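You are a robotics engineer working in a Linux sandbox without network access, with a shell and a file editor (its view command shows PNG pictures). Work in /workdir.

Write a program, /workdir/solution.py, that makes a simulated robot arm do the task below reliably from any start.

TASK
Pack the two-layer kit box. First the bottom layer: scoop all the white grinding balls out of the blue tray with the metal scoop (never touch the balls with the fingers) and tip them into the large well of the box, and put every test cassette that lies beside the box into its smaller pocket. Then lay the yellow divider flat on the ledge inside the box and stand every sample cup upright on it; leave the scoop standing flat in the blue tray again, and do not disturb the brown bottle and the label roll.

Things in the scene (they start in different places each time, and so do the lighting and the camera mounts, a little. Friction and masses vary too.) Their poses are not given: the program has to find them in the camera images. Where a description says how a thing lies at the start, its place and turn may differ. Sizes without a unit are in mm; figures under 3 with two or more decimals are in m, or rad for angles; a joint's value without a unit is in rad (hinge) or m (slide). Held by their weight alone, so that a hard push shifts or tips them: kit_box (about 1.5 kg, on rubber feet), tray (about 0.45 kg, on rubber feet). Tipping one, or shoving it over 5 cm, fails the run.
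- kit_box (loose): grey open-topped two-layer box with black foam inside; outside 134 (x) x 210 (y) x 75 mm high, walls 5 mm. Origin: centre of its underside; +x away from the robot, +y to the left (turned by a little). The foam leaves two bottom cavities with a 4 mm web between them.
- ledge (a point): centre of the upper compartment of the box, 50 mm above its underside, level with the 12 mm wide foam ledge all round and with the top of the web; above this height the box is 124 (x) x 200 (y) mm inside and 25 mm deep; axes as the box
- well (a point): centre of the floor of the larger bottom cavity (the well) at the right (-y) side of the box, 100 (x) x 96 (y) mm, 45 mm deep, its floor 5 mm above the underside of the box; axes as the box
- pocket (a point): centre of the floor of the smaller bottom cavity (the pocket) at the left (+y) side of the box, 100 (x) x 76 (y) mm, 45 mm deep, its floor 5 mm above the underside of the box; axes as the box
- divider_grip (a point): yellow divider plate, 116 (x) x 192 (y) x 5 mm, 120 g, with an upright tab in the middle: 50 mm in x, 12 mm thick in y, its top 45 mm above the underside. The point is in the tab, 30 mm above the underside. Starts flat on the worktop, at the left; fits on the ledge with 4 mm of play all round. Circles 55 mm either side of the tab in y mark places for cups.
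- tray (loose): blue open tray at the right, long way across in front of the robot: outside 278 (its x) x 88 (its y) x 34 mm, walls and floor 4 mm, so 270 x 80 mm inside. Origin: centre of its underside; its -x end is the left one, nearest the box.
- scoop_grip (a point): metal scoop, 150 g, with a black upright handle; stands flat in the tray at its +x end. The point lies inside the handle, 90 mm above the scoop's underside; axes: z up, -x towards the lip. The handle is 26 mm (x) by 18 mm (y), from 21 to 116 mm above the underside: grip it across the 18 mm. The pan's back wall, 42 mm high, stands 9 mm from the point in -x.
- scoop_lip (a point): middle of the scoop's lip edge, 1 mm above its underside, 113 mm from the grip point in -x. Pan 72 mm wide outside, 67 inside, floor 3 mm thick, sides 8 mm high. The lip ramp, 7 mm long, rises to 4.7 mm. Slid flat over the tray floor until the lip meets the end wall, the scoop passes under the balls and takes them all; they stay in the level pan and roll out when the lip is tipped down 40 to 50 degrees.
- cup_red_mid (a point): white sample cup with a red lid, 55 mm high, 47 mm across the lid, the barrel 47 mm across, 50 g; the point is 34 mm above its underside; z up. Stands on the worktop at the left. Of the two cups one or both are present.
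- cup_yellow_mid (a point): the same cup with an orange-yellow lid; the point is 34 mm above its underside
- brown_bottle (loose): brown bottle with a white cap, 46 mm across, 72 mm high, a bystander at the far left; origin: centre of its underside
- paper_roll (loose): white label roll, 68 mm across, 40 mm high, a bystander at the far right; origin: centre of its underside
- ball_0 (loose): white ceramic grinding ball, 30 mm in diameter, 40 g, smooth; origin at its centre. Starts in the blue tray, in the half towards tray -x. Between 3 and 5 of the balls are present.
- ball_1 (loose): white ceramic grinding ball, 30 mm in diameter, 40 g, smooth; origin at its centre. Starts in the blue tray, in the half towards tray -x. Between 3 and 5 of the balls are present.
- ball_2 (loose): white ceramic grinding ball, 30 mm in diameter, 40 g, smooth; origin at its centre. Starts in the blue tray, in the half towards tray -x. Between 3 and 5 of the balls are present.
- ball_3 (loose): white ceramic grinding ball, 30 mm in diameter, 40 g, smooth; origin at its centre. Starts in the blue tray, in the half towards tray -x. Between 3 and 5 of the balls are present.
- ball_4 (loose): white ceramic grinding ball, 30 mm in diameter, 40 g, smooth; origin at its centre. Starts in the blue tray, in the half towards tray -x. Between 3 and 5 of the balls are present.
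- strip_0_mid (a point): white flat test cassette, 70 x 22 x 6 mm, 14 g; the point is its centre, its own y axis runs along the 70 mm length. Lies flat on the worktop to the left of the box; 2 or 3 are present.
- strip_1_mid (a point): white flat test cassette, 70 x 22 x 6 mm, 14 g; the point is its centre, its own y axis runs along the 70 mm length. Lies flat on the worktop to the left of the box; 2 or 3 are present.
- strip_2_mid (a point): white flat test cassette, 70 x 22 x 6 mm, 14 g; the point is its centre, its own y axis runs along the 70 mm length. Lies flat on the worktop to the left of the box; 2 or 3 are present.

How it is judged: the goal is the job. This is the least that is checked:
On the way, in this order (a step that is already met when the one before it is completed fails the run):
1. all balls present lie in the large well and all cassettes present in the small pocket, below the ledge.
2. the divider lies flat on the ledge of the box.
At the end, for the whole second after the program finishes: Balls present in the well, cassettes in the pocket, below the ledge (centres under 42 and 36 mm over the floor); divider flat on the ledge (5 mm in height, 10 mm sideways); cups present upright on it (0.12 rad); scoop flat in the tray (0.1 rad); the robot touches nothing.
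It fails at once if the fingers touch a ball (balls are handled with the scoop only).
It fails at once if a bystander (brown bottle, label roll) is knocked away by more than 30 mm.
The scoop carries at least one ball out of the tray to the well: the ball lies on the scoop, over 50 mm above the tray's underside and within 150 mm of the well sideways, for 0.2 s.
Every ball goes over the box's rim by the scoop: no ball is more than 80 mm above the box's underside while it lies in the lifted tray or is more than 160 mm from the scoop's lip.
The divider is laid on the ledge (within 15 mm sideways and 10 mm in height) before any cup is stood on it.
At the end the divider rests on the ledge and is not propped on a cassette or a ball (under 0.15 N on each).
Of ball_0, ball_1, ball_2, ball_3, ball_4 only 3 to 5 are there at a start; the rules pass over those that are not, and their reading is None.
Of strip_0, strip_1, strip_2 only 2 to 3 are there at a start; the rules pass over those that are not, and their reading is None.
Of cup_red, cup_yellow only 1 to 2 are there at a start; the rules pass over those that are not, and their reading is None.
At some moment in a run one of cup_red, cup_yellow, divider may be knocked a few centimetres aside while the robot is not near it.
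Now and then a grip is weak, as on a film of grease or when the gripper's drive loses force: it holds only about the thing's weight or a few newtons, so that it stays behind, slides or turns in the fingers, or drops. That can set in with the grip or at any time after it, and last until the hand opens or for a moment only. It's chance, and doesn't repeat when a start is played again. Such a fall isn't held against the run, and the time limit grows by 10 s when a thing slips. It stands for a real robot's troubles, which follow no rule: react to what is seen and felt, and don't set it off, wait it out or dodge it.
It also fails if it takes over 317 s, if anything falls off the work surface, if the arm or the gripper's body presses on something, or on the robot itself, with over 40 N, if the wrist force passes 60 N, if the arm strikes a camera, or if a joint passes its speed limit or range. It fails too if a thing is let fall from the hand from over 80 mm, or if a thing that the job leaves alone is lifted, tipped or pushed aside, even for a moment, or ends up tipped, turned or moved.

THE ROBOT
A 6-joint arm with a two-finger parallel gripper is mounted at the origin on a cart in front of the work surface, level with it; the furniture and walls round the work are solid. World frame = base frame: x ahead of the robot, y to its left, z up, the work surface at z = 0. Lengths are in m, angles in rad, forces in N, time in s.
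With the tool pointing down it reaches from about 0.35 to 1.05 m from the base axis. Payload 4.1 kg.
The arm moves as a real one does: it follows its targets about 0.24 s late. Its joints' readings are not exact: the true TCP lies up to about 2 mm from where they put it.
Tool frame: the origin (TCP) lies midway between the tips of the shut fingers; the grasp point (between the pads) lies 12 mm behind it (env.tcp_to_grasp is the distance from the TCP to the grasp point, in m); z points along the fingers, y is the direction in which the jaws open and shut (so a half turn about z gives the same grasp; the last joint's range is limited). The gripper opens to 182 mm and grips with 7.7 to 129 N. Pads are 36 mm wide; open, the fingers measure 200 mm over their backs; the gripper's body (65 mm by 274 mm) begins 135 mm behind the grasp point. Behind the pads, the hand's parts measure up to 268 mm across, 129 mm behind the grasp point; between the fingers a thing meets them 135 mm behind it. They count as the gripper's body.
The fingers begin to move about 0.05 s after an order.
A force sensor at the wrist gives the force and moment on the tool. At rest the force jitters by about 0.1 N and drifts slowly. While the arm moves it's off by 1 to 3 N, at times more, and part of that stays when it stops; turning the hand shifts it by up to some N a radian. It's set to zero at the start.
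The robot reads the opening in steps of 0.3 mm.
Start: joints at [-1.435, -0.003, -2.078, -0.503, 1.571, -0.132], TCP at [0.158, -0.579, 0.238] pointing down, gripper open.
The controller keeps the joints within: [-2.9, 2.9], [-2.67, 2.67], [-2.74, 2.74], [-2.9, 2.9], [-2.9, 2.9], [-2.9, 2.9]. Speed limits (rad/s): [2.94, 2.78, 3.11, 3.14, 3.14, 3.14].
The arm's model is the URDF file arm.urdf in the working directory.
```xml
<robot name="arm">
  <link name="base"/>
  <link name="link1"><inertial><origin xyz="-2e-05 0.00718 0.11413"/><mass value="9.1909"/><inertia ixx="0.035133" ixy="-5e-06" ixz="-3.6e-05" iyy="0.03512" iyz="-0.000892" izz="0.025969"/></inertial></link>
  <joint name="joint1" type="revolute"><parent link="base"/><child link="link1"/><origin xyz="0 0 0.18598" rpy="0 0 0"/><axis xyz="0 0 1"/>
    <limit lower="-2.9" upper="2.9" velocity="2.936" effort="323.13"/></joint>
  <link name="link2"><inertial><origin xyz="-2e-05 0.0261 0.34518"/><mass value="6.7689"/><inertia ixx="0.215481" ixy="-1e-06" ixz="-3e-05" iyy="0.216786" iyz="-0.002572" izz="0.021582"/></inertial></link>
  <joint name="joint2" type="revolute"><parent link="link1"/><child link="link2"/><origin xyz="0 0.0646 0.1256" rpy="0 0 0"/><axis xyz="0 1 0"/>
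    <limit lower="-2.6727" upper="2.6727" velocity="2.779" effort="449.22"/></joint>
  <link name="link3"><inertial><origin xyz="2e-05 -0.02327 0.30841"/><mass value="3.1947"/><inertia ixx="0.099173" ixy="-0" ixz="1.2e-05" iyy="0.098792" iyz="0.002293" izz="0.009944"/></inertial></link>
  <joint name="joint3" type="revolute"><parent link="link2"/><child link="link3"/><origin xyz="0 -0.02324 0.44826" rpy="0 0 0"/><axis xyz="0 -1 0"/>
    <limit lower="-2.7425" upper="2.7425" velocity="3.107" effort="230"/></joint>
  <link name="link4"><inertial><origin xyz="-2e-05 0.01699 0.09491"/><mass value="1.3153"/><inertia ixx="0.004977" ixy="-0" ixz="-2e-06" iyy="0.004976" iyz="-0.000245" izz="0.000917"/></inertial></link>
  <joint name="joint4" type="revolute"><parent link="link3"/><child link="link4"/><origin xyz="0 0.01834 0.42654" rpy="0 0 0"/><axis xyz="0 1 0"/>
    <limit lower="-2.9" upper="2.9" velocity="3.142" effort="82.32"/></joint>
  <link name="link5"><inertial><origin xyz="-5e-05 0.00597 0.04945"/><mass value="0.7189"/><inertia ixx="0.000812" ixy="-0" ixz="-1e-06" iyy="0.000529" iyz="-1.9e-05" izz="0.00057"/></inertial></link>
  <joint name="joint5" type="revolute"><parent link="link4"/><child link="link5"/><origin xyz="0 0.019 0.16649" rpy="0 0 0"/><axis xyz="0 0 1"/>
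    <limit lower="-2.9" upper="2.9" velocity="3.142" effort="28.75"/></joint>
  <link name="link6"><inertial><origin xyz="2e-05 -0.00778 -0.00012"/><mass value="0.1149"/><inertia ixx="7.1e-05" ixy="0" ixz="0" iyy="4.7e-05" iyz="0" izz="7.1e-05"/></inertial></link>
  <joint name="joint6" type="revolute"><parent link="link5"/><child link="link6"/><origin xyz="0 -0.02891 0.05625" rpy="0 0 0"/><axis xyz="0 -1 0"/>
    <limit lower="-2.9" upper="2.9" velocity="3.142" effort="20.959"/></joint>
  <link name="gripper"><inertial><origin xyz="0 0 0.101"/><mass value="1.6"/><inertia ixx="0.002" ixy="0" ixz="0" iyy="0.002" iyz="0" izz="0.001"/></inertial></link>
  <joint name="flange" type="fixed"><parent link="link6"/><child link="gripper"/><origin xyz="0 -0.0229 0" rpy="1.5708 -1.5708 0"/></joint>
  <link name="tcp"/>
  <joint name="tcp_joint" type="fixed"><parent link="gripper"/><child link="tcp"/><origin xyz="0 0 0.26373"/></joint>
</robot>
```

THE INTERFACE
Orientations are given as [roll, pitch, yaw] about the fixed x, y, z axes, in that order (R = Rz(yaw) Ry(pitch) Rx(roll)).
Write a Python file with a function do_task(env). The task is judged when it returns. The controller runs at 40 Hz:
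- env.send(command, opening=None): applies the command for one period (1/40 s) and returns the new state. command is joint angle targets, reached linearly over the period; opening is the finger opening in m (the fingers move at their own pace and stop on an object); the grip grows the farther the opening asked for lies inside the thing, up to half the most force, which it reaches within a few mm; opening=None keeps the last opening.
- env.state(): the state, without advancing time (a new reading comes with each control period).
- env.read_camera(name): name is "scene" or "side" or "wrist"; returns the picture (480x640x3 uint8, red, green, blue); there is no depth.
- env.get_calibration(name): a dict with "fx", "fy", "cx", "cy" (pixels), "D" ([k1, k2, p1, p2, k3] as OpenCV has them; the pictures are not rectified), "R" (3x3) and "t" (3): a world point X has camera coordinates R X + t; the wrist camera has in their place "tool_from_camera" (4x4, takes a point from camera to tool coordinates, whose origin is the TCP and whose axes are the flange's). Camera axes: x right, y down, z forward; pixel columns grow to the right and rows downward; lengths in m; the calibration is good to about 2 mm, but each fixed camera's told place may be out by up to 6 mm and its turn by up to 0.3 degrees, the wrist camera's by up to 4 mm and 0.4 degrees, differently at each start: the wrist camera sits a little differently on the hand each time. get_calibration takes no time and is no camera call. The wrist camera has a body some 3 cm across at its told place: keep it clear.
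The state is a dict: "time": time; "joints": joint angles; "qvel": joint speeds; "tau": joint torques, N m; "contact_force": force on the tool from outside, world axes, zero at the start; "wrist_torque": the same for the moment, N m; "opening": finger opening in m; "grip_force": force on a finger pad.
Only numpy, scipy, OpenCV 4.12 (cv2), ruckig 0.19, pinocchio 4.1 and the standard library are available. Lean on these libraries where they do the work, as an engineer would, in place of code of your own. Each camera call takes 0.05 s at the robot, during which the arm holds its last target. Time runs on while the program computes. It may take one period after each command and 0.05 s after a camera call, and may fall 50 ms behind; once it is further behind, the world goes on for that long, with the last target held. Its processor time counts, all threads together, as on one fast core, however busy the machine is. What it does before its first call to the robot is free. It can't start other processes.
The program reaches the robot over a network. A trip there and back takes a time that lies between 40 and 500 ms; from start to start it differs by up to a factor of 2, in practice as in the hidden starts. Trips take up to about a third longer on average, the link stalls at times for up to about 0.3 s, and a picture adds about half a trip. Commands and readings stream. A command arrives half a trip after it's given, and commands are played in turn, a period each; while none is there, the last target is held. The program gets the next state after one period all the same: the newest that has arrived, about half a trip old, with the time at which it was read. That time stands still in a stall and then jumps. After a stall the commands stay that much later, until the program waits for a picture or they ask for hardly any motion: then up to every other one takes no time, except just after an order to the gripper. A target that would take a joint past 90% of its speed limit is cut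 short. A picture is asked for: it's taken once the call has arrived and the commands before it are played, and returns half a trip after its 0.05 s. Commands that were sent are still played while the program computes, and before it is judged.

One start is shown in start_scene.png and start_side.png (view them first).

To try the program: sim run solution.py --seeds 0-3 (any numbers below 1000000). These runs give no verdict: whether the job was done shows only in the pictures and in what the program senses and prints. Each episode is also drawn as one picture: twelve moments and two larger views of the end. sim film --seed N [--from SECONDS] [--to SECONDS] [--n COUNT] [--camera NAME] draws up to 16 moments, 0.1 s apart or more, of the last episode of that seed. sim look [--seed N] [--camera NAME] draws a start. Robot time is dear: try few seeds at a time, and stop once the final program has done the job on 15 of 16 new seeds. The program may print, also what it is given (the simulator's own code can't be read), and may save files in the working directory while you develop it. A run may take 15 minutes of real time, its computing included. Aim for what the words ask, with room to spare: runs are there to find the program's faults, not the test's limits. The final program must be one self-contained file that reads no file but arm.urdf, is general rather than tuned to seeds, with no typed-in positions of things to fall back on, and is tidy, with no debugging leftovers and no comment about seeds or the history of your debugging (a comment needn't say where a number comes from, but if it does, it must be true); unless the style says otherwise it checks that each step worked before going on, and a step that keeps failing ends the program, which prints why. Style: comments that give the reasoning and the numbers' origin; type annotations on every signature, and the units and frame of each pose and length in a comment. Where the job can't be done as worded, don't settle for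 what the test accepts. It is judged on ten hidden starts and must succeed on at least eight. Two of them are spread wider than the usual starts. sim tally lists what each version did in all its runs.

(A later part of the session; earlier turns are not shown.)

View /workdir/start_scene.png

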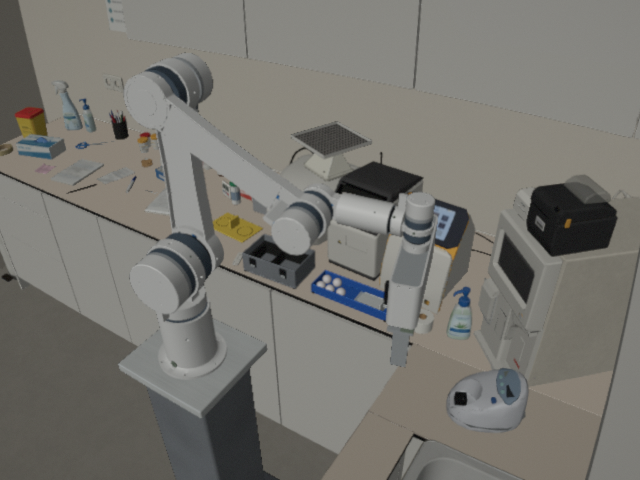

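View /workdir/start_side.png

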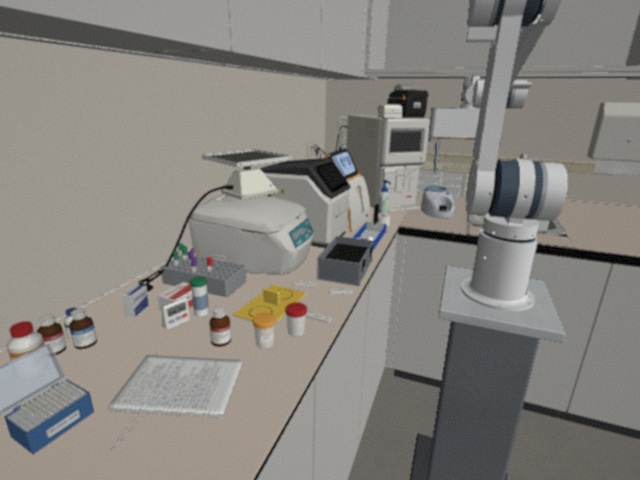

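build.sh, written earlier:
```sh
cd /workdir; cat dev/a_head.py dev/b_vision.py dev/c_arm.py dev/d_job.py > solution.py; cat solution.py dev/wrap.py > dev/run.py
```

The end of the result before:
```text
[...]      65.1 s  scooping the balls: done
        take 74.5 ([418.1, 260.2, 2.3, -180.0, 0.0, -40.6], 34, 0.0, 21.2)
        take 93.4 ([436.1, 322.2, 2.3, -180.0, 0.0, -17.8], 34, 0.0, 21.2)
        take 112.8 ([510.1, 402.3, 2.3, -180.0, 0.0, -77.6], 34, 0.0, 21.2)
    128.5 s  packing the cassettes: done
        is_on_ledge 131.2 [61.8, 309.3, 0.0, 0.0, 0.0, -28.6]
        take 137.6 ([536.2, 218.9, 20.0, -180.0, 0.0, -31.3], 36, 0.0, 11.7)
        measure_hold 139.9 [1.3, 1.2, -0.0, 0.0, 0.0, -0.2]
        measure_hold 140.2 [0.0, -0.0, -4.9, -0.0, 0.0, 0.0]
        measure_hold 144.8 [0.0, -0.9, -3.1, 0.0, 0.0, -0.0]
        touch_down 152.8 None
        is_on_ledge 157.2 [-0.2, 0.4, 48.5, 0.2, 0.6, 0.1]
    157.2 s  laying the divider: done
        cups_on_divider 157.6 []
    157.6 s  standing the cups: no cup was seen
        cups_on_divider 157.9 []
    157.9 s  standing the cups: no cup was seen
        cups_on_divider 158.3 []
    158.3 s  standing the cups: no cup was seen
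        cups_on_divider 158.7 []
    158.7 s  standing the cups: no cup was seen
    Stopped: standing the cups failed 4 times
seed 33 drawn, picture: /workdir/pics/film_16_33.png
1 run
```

```bash
cd /workdir; python dev/rec.py 304438; cat > dev/dips.py <<'E'
import sys,glob;sys.path.insert(0,'/workdir/dev')
from rec import *
for f in (sys.argv[1:] or [x[-10:-4] for x in glob.glob('/workdir/dev/rec/*.pkl')]):
    L=read(f)['log'];on=None;out=[];g0=0
    for q,s,o in L:
        sq=s['opening']-o>0.006
        if s['grip_force']<.3 : g0=s['time']
        w=sq and 0.3<s['grip_force']<55
        if w and on is None:on=(s['time'],s['time']-g0,[])
        if w:on[2].append(s['grip_force'])
        if not w and on:
            if s['time']-on[0]>.12:out.append('t=%.1f after %.1f for %.1f F=%.1f'%(on[0],on[1],s['time']-on[0],np.median(on[2])))
            on=None
    print(f,out)
E
python dev/dips.py
```

View /workdir/dev/z.png

```text
303373 ['t=21.2 after 0.2 for 9.7 F=25.6', 't=84.1 after 5.5 for 0.3 F=29.1', 't=133.4 after 0.2 for 2.1 F=10.5']
460470 ['t=112.4 after 0.2 for 0.3 F=24.0']
304438 []
338577 []
560359 ['t=72.0 after 0.2 for 0.4 F=1.0', 't=145.6 after 0.2 for 0.2 F=1.6']
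```

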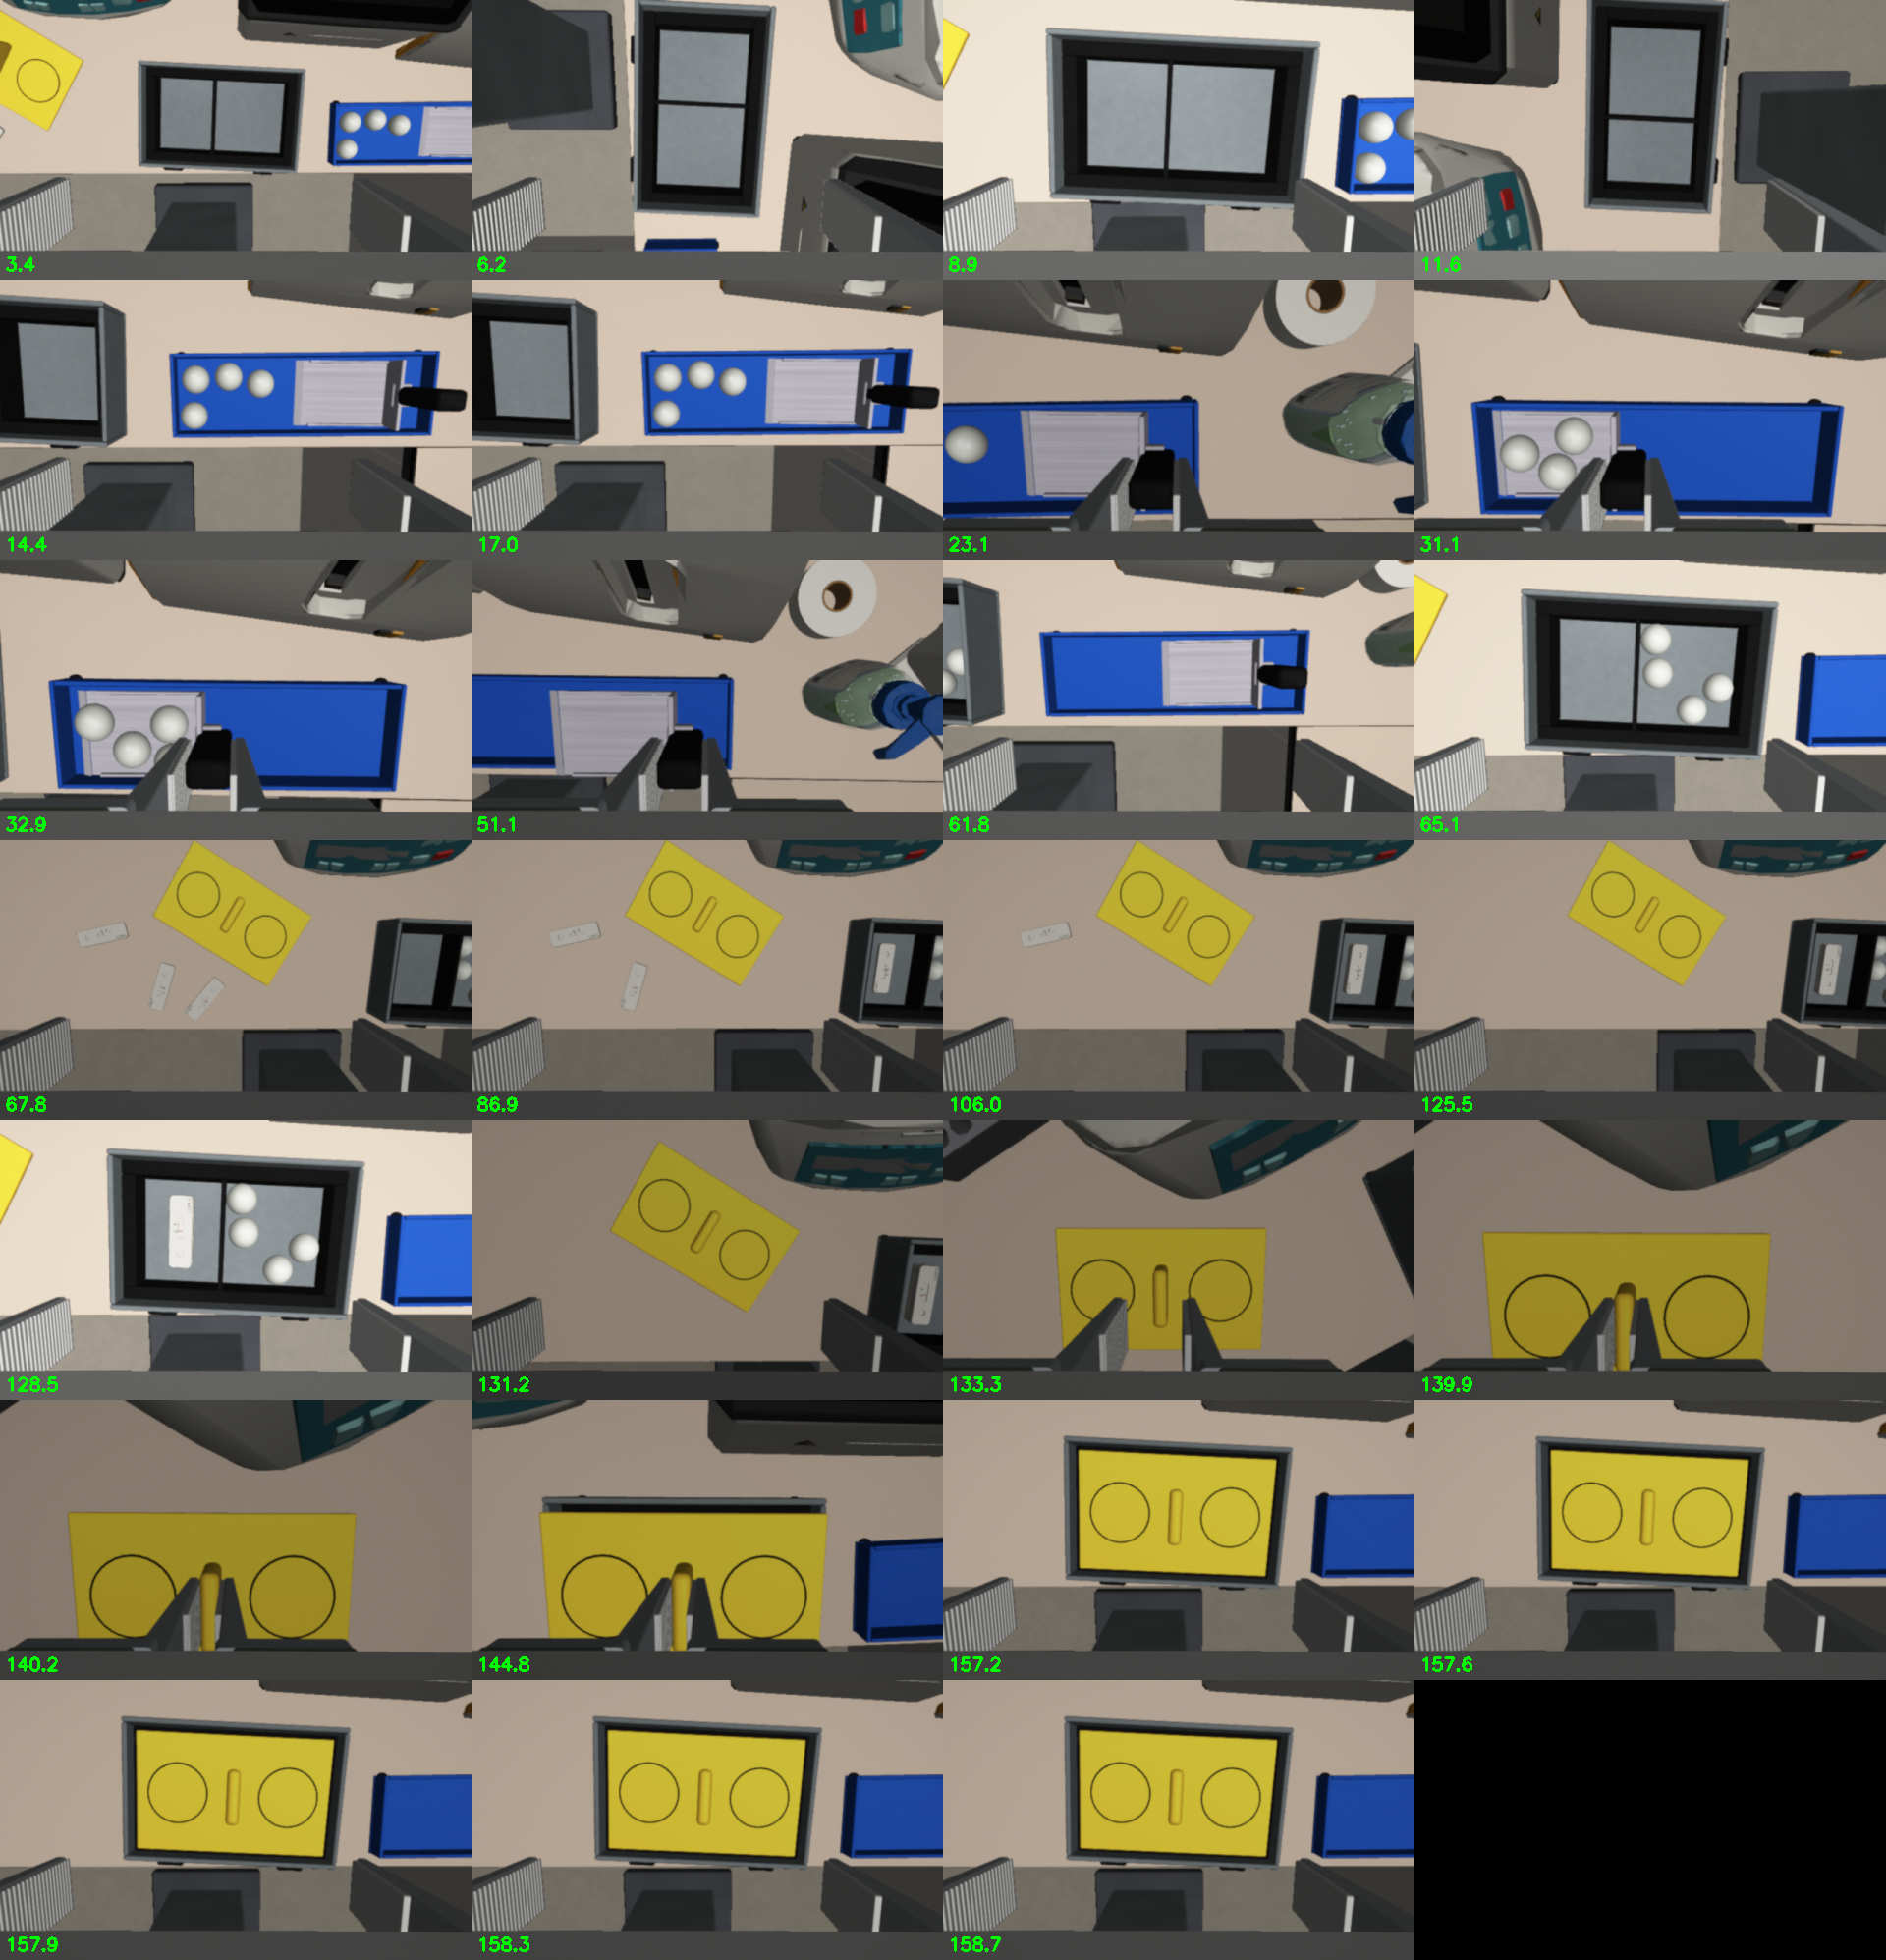

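```bash
cd /workdir; python - <<'E'
import sys;sys.path.insert(0,'/workdir/dev')
from ed import Ed
e=Ed('a_head.py')
e.between("# Outline (x, y) of the centrifuge","\n\nclass StepFailed",'''# Outlines (x, y) of the instruments along the back of the bench, at the heights where the hand's body
# passes them, and the heights of their fronts.
CENTRIFUGE = np.array([[0.595, -0.07], [0.595, 0.15], [0.615, 0.18], [0.645, 0.20], [0.90, 0.22], [0.90, -0.07]])
ANALYSERS = np.array([[0.545, -0.53], [0.545, -0.115], [0.90, -0.115], [0.90, -0.53]])
INSTRUMENTS = ((CENTRIFUGE, 0.19), (ANALYSERS, 0.30))
''').r('''Corners (32, 2)''','''Corners (64, 2)''').r("2 * np.pi, 32,","2 * np.pi, 64,").r("(see `grip_scoop` and `lift_divider`)","(see `grip_scoop` and `divider_grips`)").r("The scoop and the divider are not gripped across their thin sides, because the hand's 274 mm long\nbody would then run into the instruments behind them","The scoop, and at times the divider, are not gripped across their thin sides, because the hand's\n274 mm long body would then run into the instruments behind them\n").r("them\n (see","them\n(see").w()
e=Ed('c_arm.py')
e.r("yaw: float = 0.0) -> View:","yaw: float = 0.0, opening: float = FULL_OPENING) -> View:").r('''        self.open(FULL_OPENING)
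        self.move(hand_down(*(point''','''        self.open(opening)
        self.move(hand_down(*(point''').w()
e=Ed('d_job.py')
e.between("def room(","def best_grip",'''def body_gap(tool: Array) -> float:
    """Sideways gap in m from the hand's body to the instruments that it does not clear by 15 mm in height."""
    body = footprint(tool, rectangle(BODY_SIZE))
    return min((gap(body, shape) for shape, top in INSTRUMENTS if tool[2, 3] + BODY_BEHIND_TCP < top + 0.015),
               default=1.0)


def room(grip: Grip, obstacles: Sequence[Array]) -> float:
    """1 if the fingers keep 5 mm from the footprints and the body 30 mm from the instruments; 0 if one touches."""
    reach = (grip.opening + FINGER_THICKNESS) / 2
    fingers = [footprint(grip.tool, rectangle((PAD_WIDTH, FINGER_THICKNESS), 0.0, y)) for y in (-reach, reach)]
    finger_gap = min((gap(finger, shape) for finger in fingers for shape in obstacles), default=1.0)
    return min(finger_gap / 0.005, body_gap(grip.tool) / 0.030, 1.0)


''')
e.r('''        self.divider_seen: Array | None = None  # world (x, y) footprint in the last view of the worktop
''','''        self.divider_seen: Array | None = None  # world (x, y) footprint where it was last seen
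        self.cups_seen: list[Array] = []  # world poses in the view of the worktop that had the most cups
''').r("self.ball_count = self.cup_count = 0  # the most that were seen at once","self.ball_count = 0  # the most that were seen in the tray")
e.between("    def measure_hold","    def set_down",'''    def seen_hold(self, model: Sequence[Outline], freedom: Sequence[int]) -> Array:
        """The load's pose in the tool frame by a new picture, or the believed one if its edges do not show."""
        view = self.arm.picture()
        pose, agreement = fit(view, model, view.tool @ self.hold, freedom, reaches=(16, 6, 2.5))
        return relative(view.tool, pose) if agreement > 0.6 else self.hold

    def lift_off(self, model: Sequence[Outline], back: float = 0.0) -> None:
        """Lift the load 12 mm, `back` m along its own x, and check that it came along while a fall is still short.

        Comparing the same fit before and after cancels its bias, which can be several mm in height.
        """
        before = self.seen_hold(model, UPRIGHT)
        self.carry(raised(self.arm.tool @ self.hold, 0.012) @ frame(back), SLOW)
        slid = self.seen_hold(model, UPRIGHT)[2, 3] - before[2, 3]
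        if slid > 0.003:
            self.hold = raised(self.hold, slid)  # along the tool's +z, which points down
        need(slid <= 0.003 and self.arm.is_firm(), "the grip is too weak to carry it")

''')
e.between("        arm.move(hand_down(BENCH_EDGE_X + 0.055","        self.box, self.tray = refine",'''        for y in (-0.09, 0.0, -0.2):  # each view takes in 0.7 m of the bench's front strip
            arm.move(hand_down(BENCH_EDGE_X + 0.055, y, 0.33))
            wide = arm.picture()
            box, tray = find_box(wide), find_tray(wide)
            if box is not None and tray is not None:
                break
        need(box is not None and tray is not None, "the box and the tray are not both in sight")
        # Turned, the fingers point at the instruments, so they are half shut and pass higher.
        box_views = [arm.look_at(box[:3, 3], z, yaw, 0.08)
                     for z, yaw in ((0.25, np.pi / 2), (0.14, 0.0), (0.25, -np.pi / 2))]
        arm.move(hand_down(*arm.tool[:3, 3], -np.pi / 4))
        tray_view = arm.look_at(tray[:3, 3], 0.20)
        tray = need(find_tray(tray_view), "the tray's outline is not clear")  # the wide view may have cut it off
'''.replace("        arm.move(hand_down(*arm.tool[:3, 3], -np.pi / 4))\n","").replace("((0.25, np.pi / 2), (0.14, 0.0), (0.25, -np.pi / 2))]","((0.25, np.pi / 2), (0.25, -np.pi / 2))]\n        box_views.append(arm.look_at(box[:3, 3], 0.15, 0.0, 0.08))").replace("[arm.look_at(box[:3, 3], z, yaw, 0.08)\n                     for z, yaw in ((0.25, np.pi / 2), (0.25, -np.pi / 2))]","[arm.look_at(box[:3, 3], 0.25, yaw, 0.08) for yaw in (np.pi / 2, -np.pi / 2)]"))
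e.between("    def look_at_worktop","    def cups_on_divider",'''    def search_worktop(self) -> Iterator[Worktop]:
        """What lies to the left of the box, in two overlapping views that reach to y = 0.7 m."""
        for y in (self.box[1, 3] + 0.28, 0.46):
            self.arm.open(FULL_OPENING)
            self.arm.move(hand_down(BENCH_EDGE_X + 0.075, y, 0.32))
            worktop = find_worktop(self.arm.picture(), self.box)
            self.cups_seen = max(self.cups_seen, worktop.cups, key=len)
            if worktop.divider is not None:
                self.divider_seen = worktop.divider
            yield worktop

    def next_grip(self, kind: Callable[[Worktop], list[Array]], grips: Callable[[Array], Iterable[Grip]]) -> Grip | None:
        """The best grip on any thing of a kind that is left on the worktop, or None if none is."""
        for worktop in self.search_worktop():
            # Only near the middle of a view are a thing's neighbours sure to be in it too.
            things = [pose for pose in kind(worktop) if abs(pose[1, 3] - self.arm.tool[1, 3]) < 0.2]
            if things:
                return best_grip((grips(pose), worktop.obstacles(pose)) for pose in things)
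        return None

    def look_at_divider(self) -> Array:
        """The divider's world pose, from a view that is aimed at it."""
        if self.divider_seen is None:
            need(any(worktop.divider is not None for worktop in self.search_worktop()), "no divider in sight")
        for _ in range(3):  # the first aim is off if only a part was in sight, or if it has been knocked since
            seen = need(self.divider_seen, "the divider is no longer in sight")
            aim = (seen.min(0) + seen.max(0)) / 2
            view = self.arm.look_at(aim, 0.22)
            divider, self.divider_seen = find_divider(view), find_yellow(view)
            if divider is not None and np.linalg.norm(divider[:2, 3] - aim) < 0.05:
                return divider
        raise StepFailed("the divider's outline is not clear")

''')
e.r("        self.measure_hold(PAN, FLAT)","        self.hold = self.seen_hold(PAN, FLAT)")
e.r('''        self.carry(scoop_pose(self.tray, END_WALL_X + 0.012, glide + 0.012), SLOW)
        self.check_lifted(PAN, 0.003)
''','''        self.lift_off(PAN, back=0.011)
''').r("            self.measure_hold(PAN, UPRIGHT)","            self.hold = self.seen_hold(PAN, UPRIGHT)")
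e.between("        while (worktop := self.look_at_worktop())","        view = self.look_into_box()",'''        while (grip := self.next_grip(lambda worktop: worktop.cassettes, cassette_grips)) is not None:
            need(self.stack_z < LEDGE_HEIGHT, "cassettes keep turning up on the worktop")
            self.pack_cassette(grip)
''')
e.between("        self.lift_divider(divider)\n","    # -- cups",'''        ledge = self.box @ frame(z=LEDGE_HEIGHT)
        grip = best_grip([(divider_grips(divider), [])])
        if body_gap(ledge @ relative(divider, grip.tool)) < 0.012:
            self.park_divider(grip)
            grip = next(iter(divider_grips(self.look_at_divider())))
        self.lift_divider(grip)
        self.carry(at_height(ledge, CARRY_Z + 0.005))
        self.hold = self.seen_hold(DIVIDER, FLAT + UPRIGHT)
        self.carry(at_height(ledge, CARRY_Z), SLOW)
        self.set_down(ledge, BOX_HEIGHT - LEDGE_HEIGHT + 0.006)
        self.arm.release(0.020)
        self.arm.rise(HIGH_Z)
        divider = need(find_divider(self.arm.look_at(self.box[:3, 3], 0.20)), "the divider's outline is not clear")
        need(self.is_on_ledge(divider), "the divider is not flat on the ledge")

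    def lift_divider(self, grip: Grip) -> None:
        """Lift the divider, and turn it to match the box in front of the instruments."""
        need(slant(grip.thing) < 0.5, "the divider leans too steeply to be gripped")  # the body would hit the box
        self.take(grip, DIVIDER)
        self.divider_seen = None
        self.lift_off(DIVIDER)
        corners = transform(self.arm.tool @ self.hold, prism(rectangle(DIVIDER_SIZE), 0.0, DIVIDER_THICKNESS))
        # The centrifuge bulges out over its foot, so a divider that lies close to it is lifted away from it.
        sidestep = np.clip(0.005 - gap(corners[:4, :2], CENTRIFUGE), 0.0, 0.02)
        lift = frame(-sidestep, sidestep, max(0.0, CARRY_Z - corners[:, 2].min()))
        self.arm.move(lift @ self.arm.tool, 2 * CAREFUL)
        self.carry(frame(self.box[0, 3], grip.thing[1, 3] + sidestep, CARRY_Z + 0.005, heading(self.box)))

    def park_divider(self, grip: Grip) -> None:
        """Put the divider down beside the box, where it can be gripped across the tab.

        This is for a box in front of the analysers, which leave no room for the end-to-end grip.
        """
        place = self.box @ frame(0, (BOX_SIZE[1] + DIVIDER_SIZE[1]) / 2 + 0.015)
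        shape = footprint(place, rectangle(DIVIDER_SIZE))
        need(all(gap(shape, footprint(cup, circle(LID_RADIUS))) > 0.005 for cup in self.cups_seen),
             "there is no room to grip the divider afresh")
        self.lift_divider(grip)
        self.carry(raised(place, CARRY_Z))
        self.set_down(place, 0.015)
        self.arm.release(0.020)
        self.arm.rise(HIGH_Z)
        self.divider_seen = shape

''')
e.between("        standing = self.cups_on_divider()\n        while","    def stand_cup(",'''        standing = self.cups_on_divider()
        while len(standing) < max(1, len(self.cups_seen)):
            grip = self.next_grip(lambda worktop: worktop.cups, cup_grips)
            self.stand_cup(need(grip, "a cup stands neither on the worktop nor on the divider"), standing)
            before, standing = len(standing), self.cups_on_divider()
            need(len(standing) > before, "the cup is not upright on the divider")

''')
e.between("        self.arm.move(raised(self.arm.tool, 0.015), SLOW)","        self.carry(at_height(grip.thing","        self.lift_off(LID)\n")
e.w()
Ed('a_head.py').r("Iterable, Sequence","Iterable, Iterator, Sequence").w()
e=Ed('wrap.py');e.r("_trace(Job,'measure_hold',lambda s,a,r,h:_P(relative(h,s.hold)))","_trace(Job,'seen_hold',lambda s,a,r,h:'unseen' if r is h else _P(relative(h,r)))").w()
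E
sh dev/build.sh; sed -n '/def survey/,/def look_at_scoop/p' solution.py; sim run dev/run.py --seeds 33;  sim run dev/run.py --seeds 19
```

```text
    def survey(self) -> None:
        """Find the box and the tray, and calibrate the camera's seat on them."""
        arm = self.arm
        for y in (-0.09, 0.0, -0.2):  # each view takes in 0.7 m of the bench's front strip
            arm.move(hand_down(BENCH_EDGE_X + 0.055, y, 0.33))
            wide = arm.picture()
            box, tray = find_box(wide), find_tray(wide)
            if box is not None and tray is not None:
                break
        need(box is not None and tray is not None, "the box and the tray are not both in sight")
        # Turned, the fingers point at the instruments, so they are half shut and pass higher.
        box_views = [arm.look_at(box[:3, 3], 0.25, yaw, 0.08) for yaw in (np.pi / 2, -np.pi / 2)]
        box_views.append(arm.look_at(box[:3, 3], 0.15, 0.0, 0.08))
        tray_view = arm.look_at(tray[:3, 3], 0.20)
        tray = need(find_tray(tray_view), "the tray's outline is not clear")  # the wide view may have cut it off
        self.box, self.tray = refine_seat(arm.lens, [(BOX, box, [wide, *box_views]), (TRAY, tray, [wide, tray_view])])
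        need(all(fit(view, BOX, self.box, reaches=(2.5,))[1] > 0.7 for view in box_views), "the views disagree")

    def look_at_scoop(self) -> tuple[Array, int]:
seed 33: ran (198.43 s, 4.85 s of it while the program computed)
  peaks (forces smoothed over 0.04 s; joint_speed as a share of its limit): {'wrist_N': 3.76, 'joint_speed': 0.51}
  printed:
    tag 304438
        survey 15.2 ([459.9, -87.0, 0.0, 0.0, 0.0, -2.7], [436.4, -385.0, 0.0, 0.0, 0.0, -89.5], [-1.5, 1.0, 2.2, -0.3, 0.4, -0.1])
     15.2 s  finding the box and the tray: done
        look_at_scoop 17.2 ([108.1, -1.0, 4.0, 0.0, 0.0, -1.1], 4)
        take 22.9 ([430.3, -493.3, 79.0, -180.0, 0.0, -0.6], 50, 0.0, 25.7)
        seen_hold 23.2 [-0.5, -0.3, -0.0, 0.0, 0.0, -0.3]
        seen_hold 31.4 [0.0, -0.0, -0.3, 0.0, 0.0, 0.0]
        seen_hold 33.2 [-0.0, 0.0, -0.4, 0.0, 0.0, 0.0]
        touch_down 39.7 None
        seen_hold 51.3 [-0.0, -0.0, -1.1, 0.0, 0.0, 0.0]
        touch_down 57.8 None
        look_at_scoop 62.0 ([97.8, 0.3, 4.0, 0.0, 0.0, -0.0], 0)
     65.3 s  scooping the balls: done
        take 74.6 ([418.1, 260.2, 2.3, -180.0, 0.0, -40.6], 34, 0.0, 21.2)
        take 93.8 ([436.0, 322.3, 2.3, -180.0, 0.0, -17.9], 34, 0.0, 21.2)
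        take 116.7 ([509.9, 402.6, 2.3, -180.0, 0.0, -77.6], 34, 0.0, 21.2)
    136.3 s  packing the cassettes: done
        is_on_ledge 138.9 [62.4, 309.5, 0.0, 0.0, 0.0, -28.5]
        take 145.3 ([536.6, 219.3, 20.0, -180.0, 0.0, -31.2], 36, 0.0, 11.7)
        seen_hold 145.6 unseen
        seen_hold 148.0 unseen
        seen_hold 152.6 [1.6, 0.5, -1.4, 0.0, 0.0, -0.2]
        touch_down 159.0 None
        is_on_ledge 163.3 [-0.4, 0.3, 50.1, 0.1, 0.8, 0.0]
    163.3 s  laying the divider: done
        cups_on_divider 163.6 []
    169.1 s  standing the cups: a cup stands neither on the worktop nor on the divider
        cups_on_divider 172.9 []
    178.2 s  standing the cups: a cup stands neither on the worktop nor on the divider
        cups_on_divider 182.1 []
    187.4 s  standing the cups: a cup stands neither on the worktop nor on the divider
        cups_on_divider 191.3 []
    196.6 s  standing the cups: a cup stands neither on the worktop nor on the divider
    Stopped: standing the cups failed 4 times
seed 33 drawn, picture: /workdir/pics/film_17_33.png
1 run
seed 19: stopped at 115.41 s: the force at the wrist passed 60 N (115.41 s, 1.79 s of it while the program computed)
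  peaks (forces smoothed over 0.04 s; joint_speed as a share of its limit): {'wrist_N': 62.57, 'joint_speed': 0.58}
  printed:
    tag 436612
        survey 15.9 ([477.6, 43.8, 0.0, 0.0, 0.0, -4.9], [442.8, -235.4, 0.0, 0.0, 0.0, -89.5], [0.9, -3.9, 1.3, -0.4, 0.3, -0.1])
     15.9 s  finding the box and the tray: done
        look_at_scoop 17.8 ([109.4, 1.4, 4.0, 0.0, 0.0, -0.3], 4)
        take 23.6 ([439.1, -344.9, 79.0, 180.0, -0.0, 0.2], 50, 0.0, 25.7)
        seen_hold 24.0 [-0.7, -0.1, -0.0, 0.0, 0.0, -0.0]
        seen_hold 31.9 [-0.0, 0.0, -0.2, -0.0, -0.0, 0.0]
        seen_hold 33.7 [0.0, -0.0, -0.3, 0.0, 0.0, 0.0]
        touch_down 40.4 None
        seen_hold 52.3 [-0.0, -0.0, -1.0, 0.0, 0.0, 0.0]
        touch_down 59.5 None
        look_at_scoop 64.0 ([97.9, 0.2, 4.0, 0.0, 0.0, -0.1], 0)
     66.8 s  scooping the balls: done
        take 76.3 ([513.7, 261.4, 2.3, -180.0, 0.0, -61.6], 34, 0.0, 21.2)
        take 95.3 ([446.1, 217.0, 2.3, 180.0, -0.0, 4.3], 34, 0.0, 21.2)
seed 19 drawn, picture: /workdir/pics/film_18_19.png
1 run
```

```bash
cd /workdir; python dev/rec.py 304438 130 170; cp dev/z.png dev/m0.png;  python dev/rec.py 436612 60 120; cp dev/z.png dev/m1.png; python dev/rec.py 436612 108 120; sim film --seed 19 --from 113 --to 115.4 --n 4 --camera side
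```

View /workdir/dev/m0.png

View /workdir/dev/m1.png

View /workdir/pics/film_18_19.png

```text
picture: /workdir/pics/part_0_19.png
```

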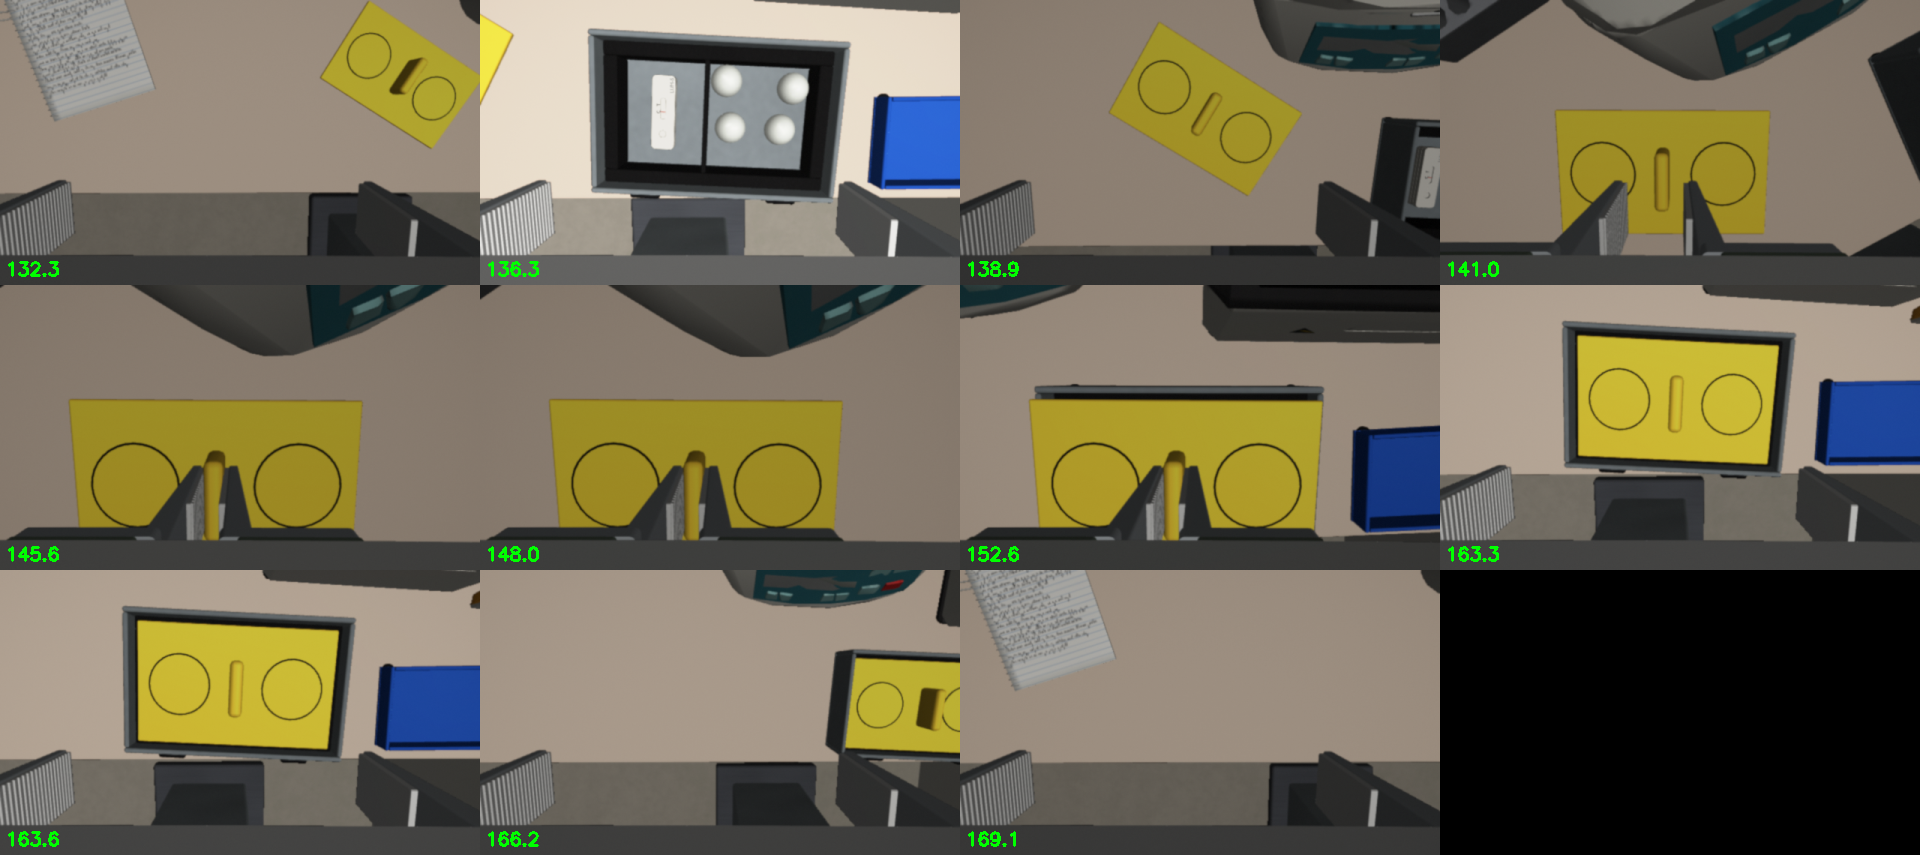

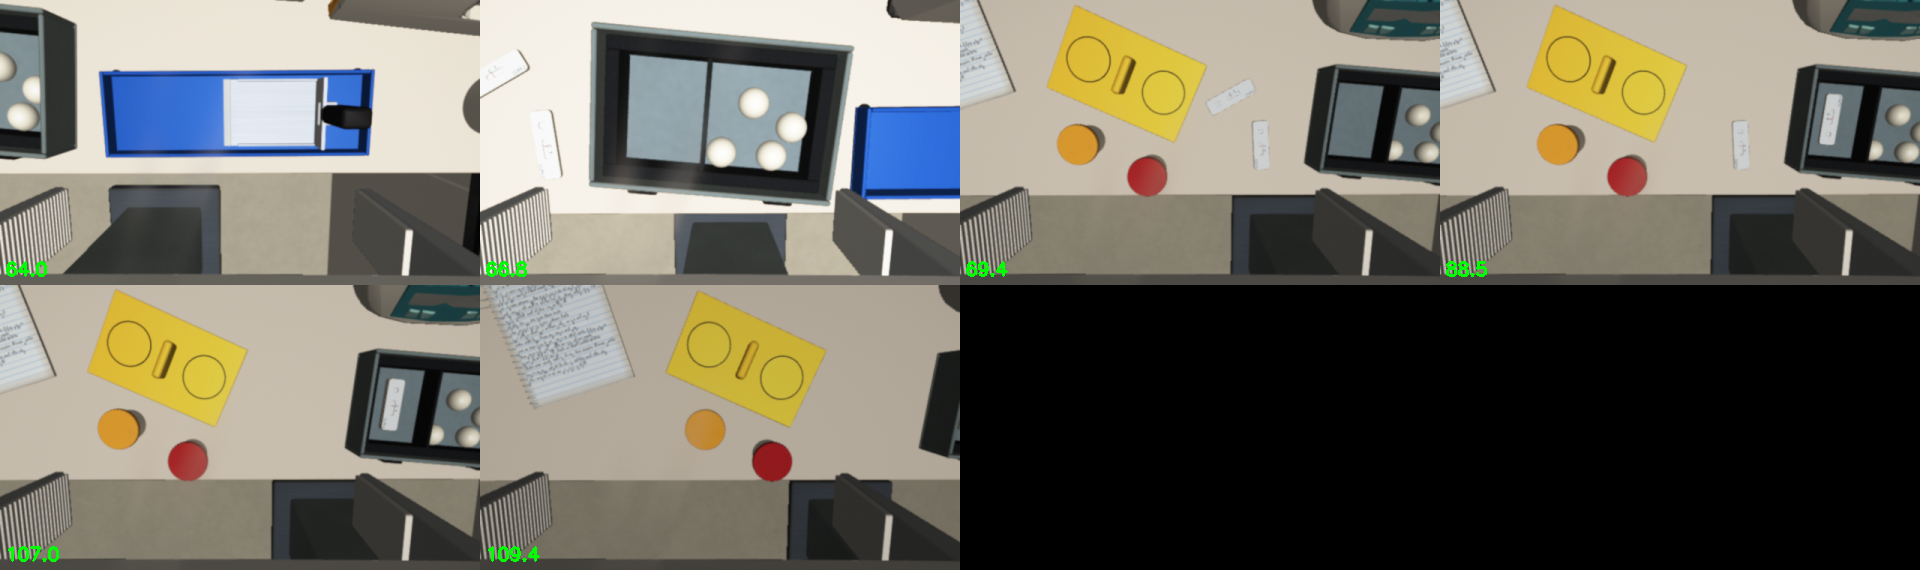

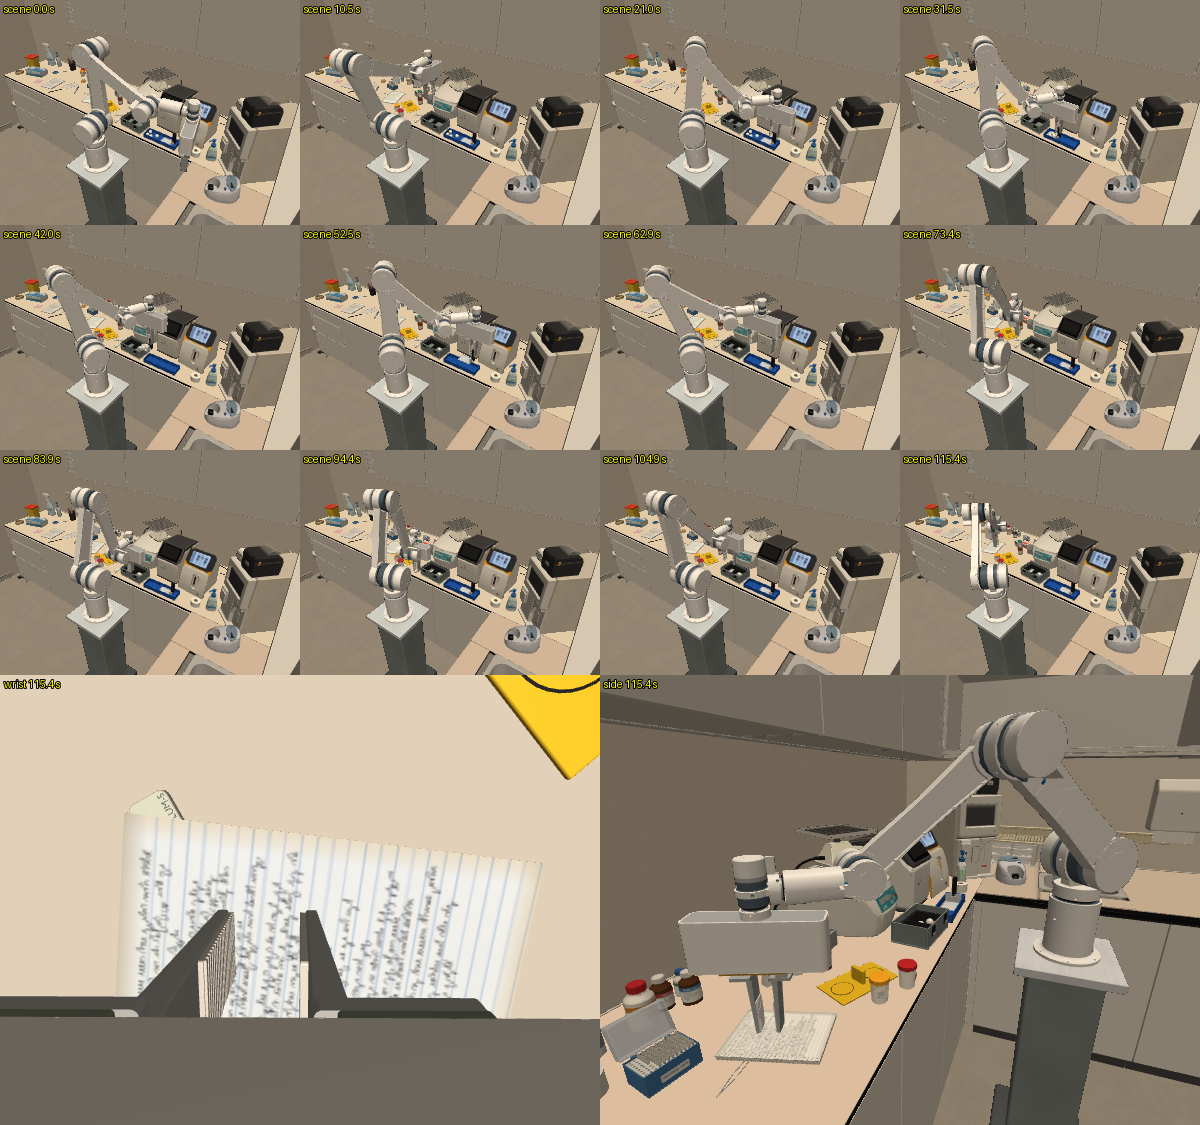

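```bash
cd /workdir; sim film --seed 33 --from 0 --to 70 --n 12 --camera side
```

View /workdir/pics/film_17_33.png

```text
picture: /workdir/pics/part_1_33.png
```

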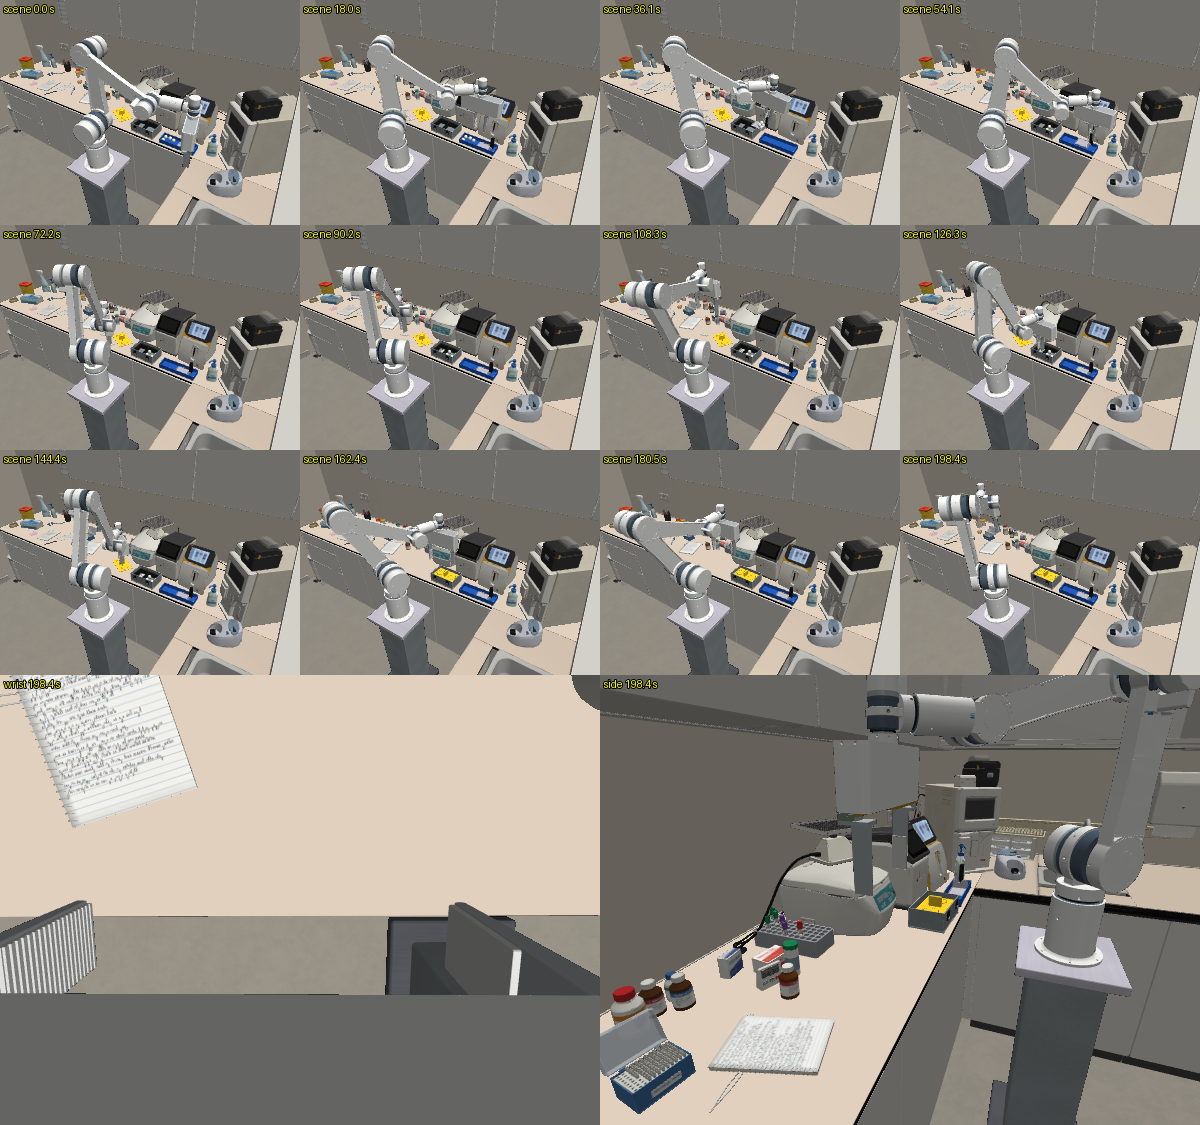

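View /workdir/pics/part_1_33.png

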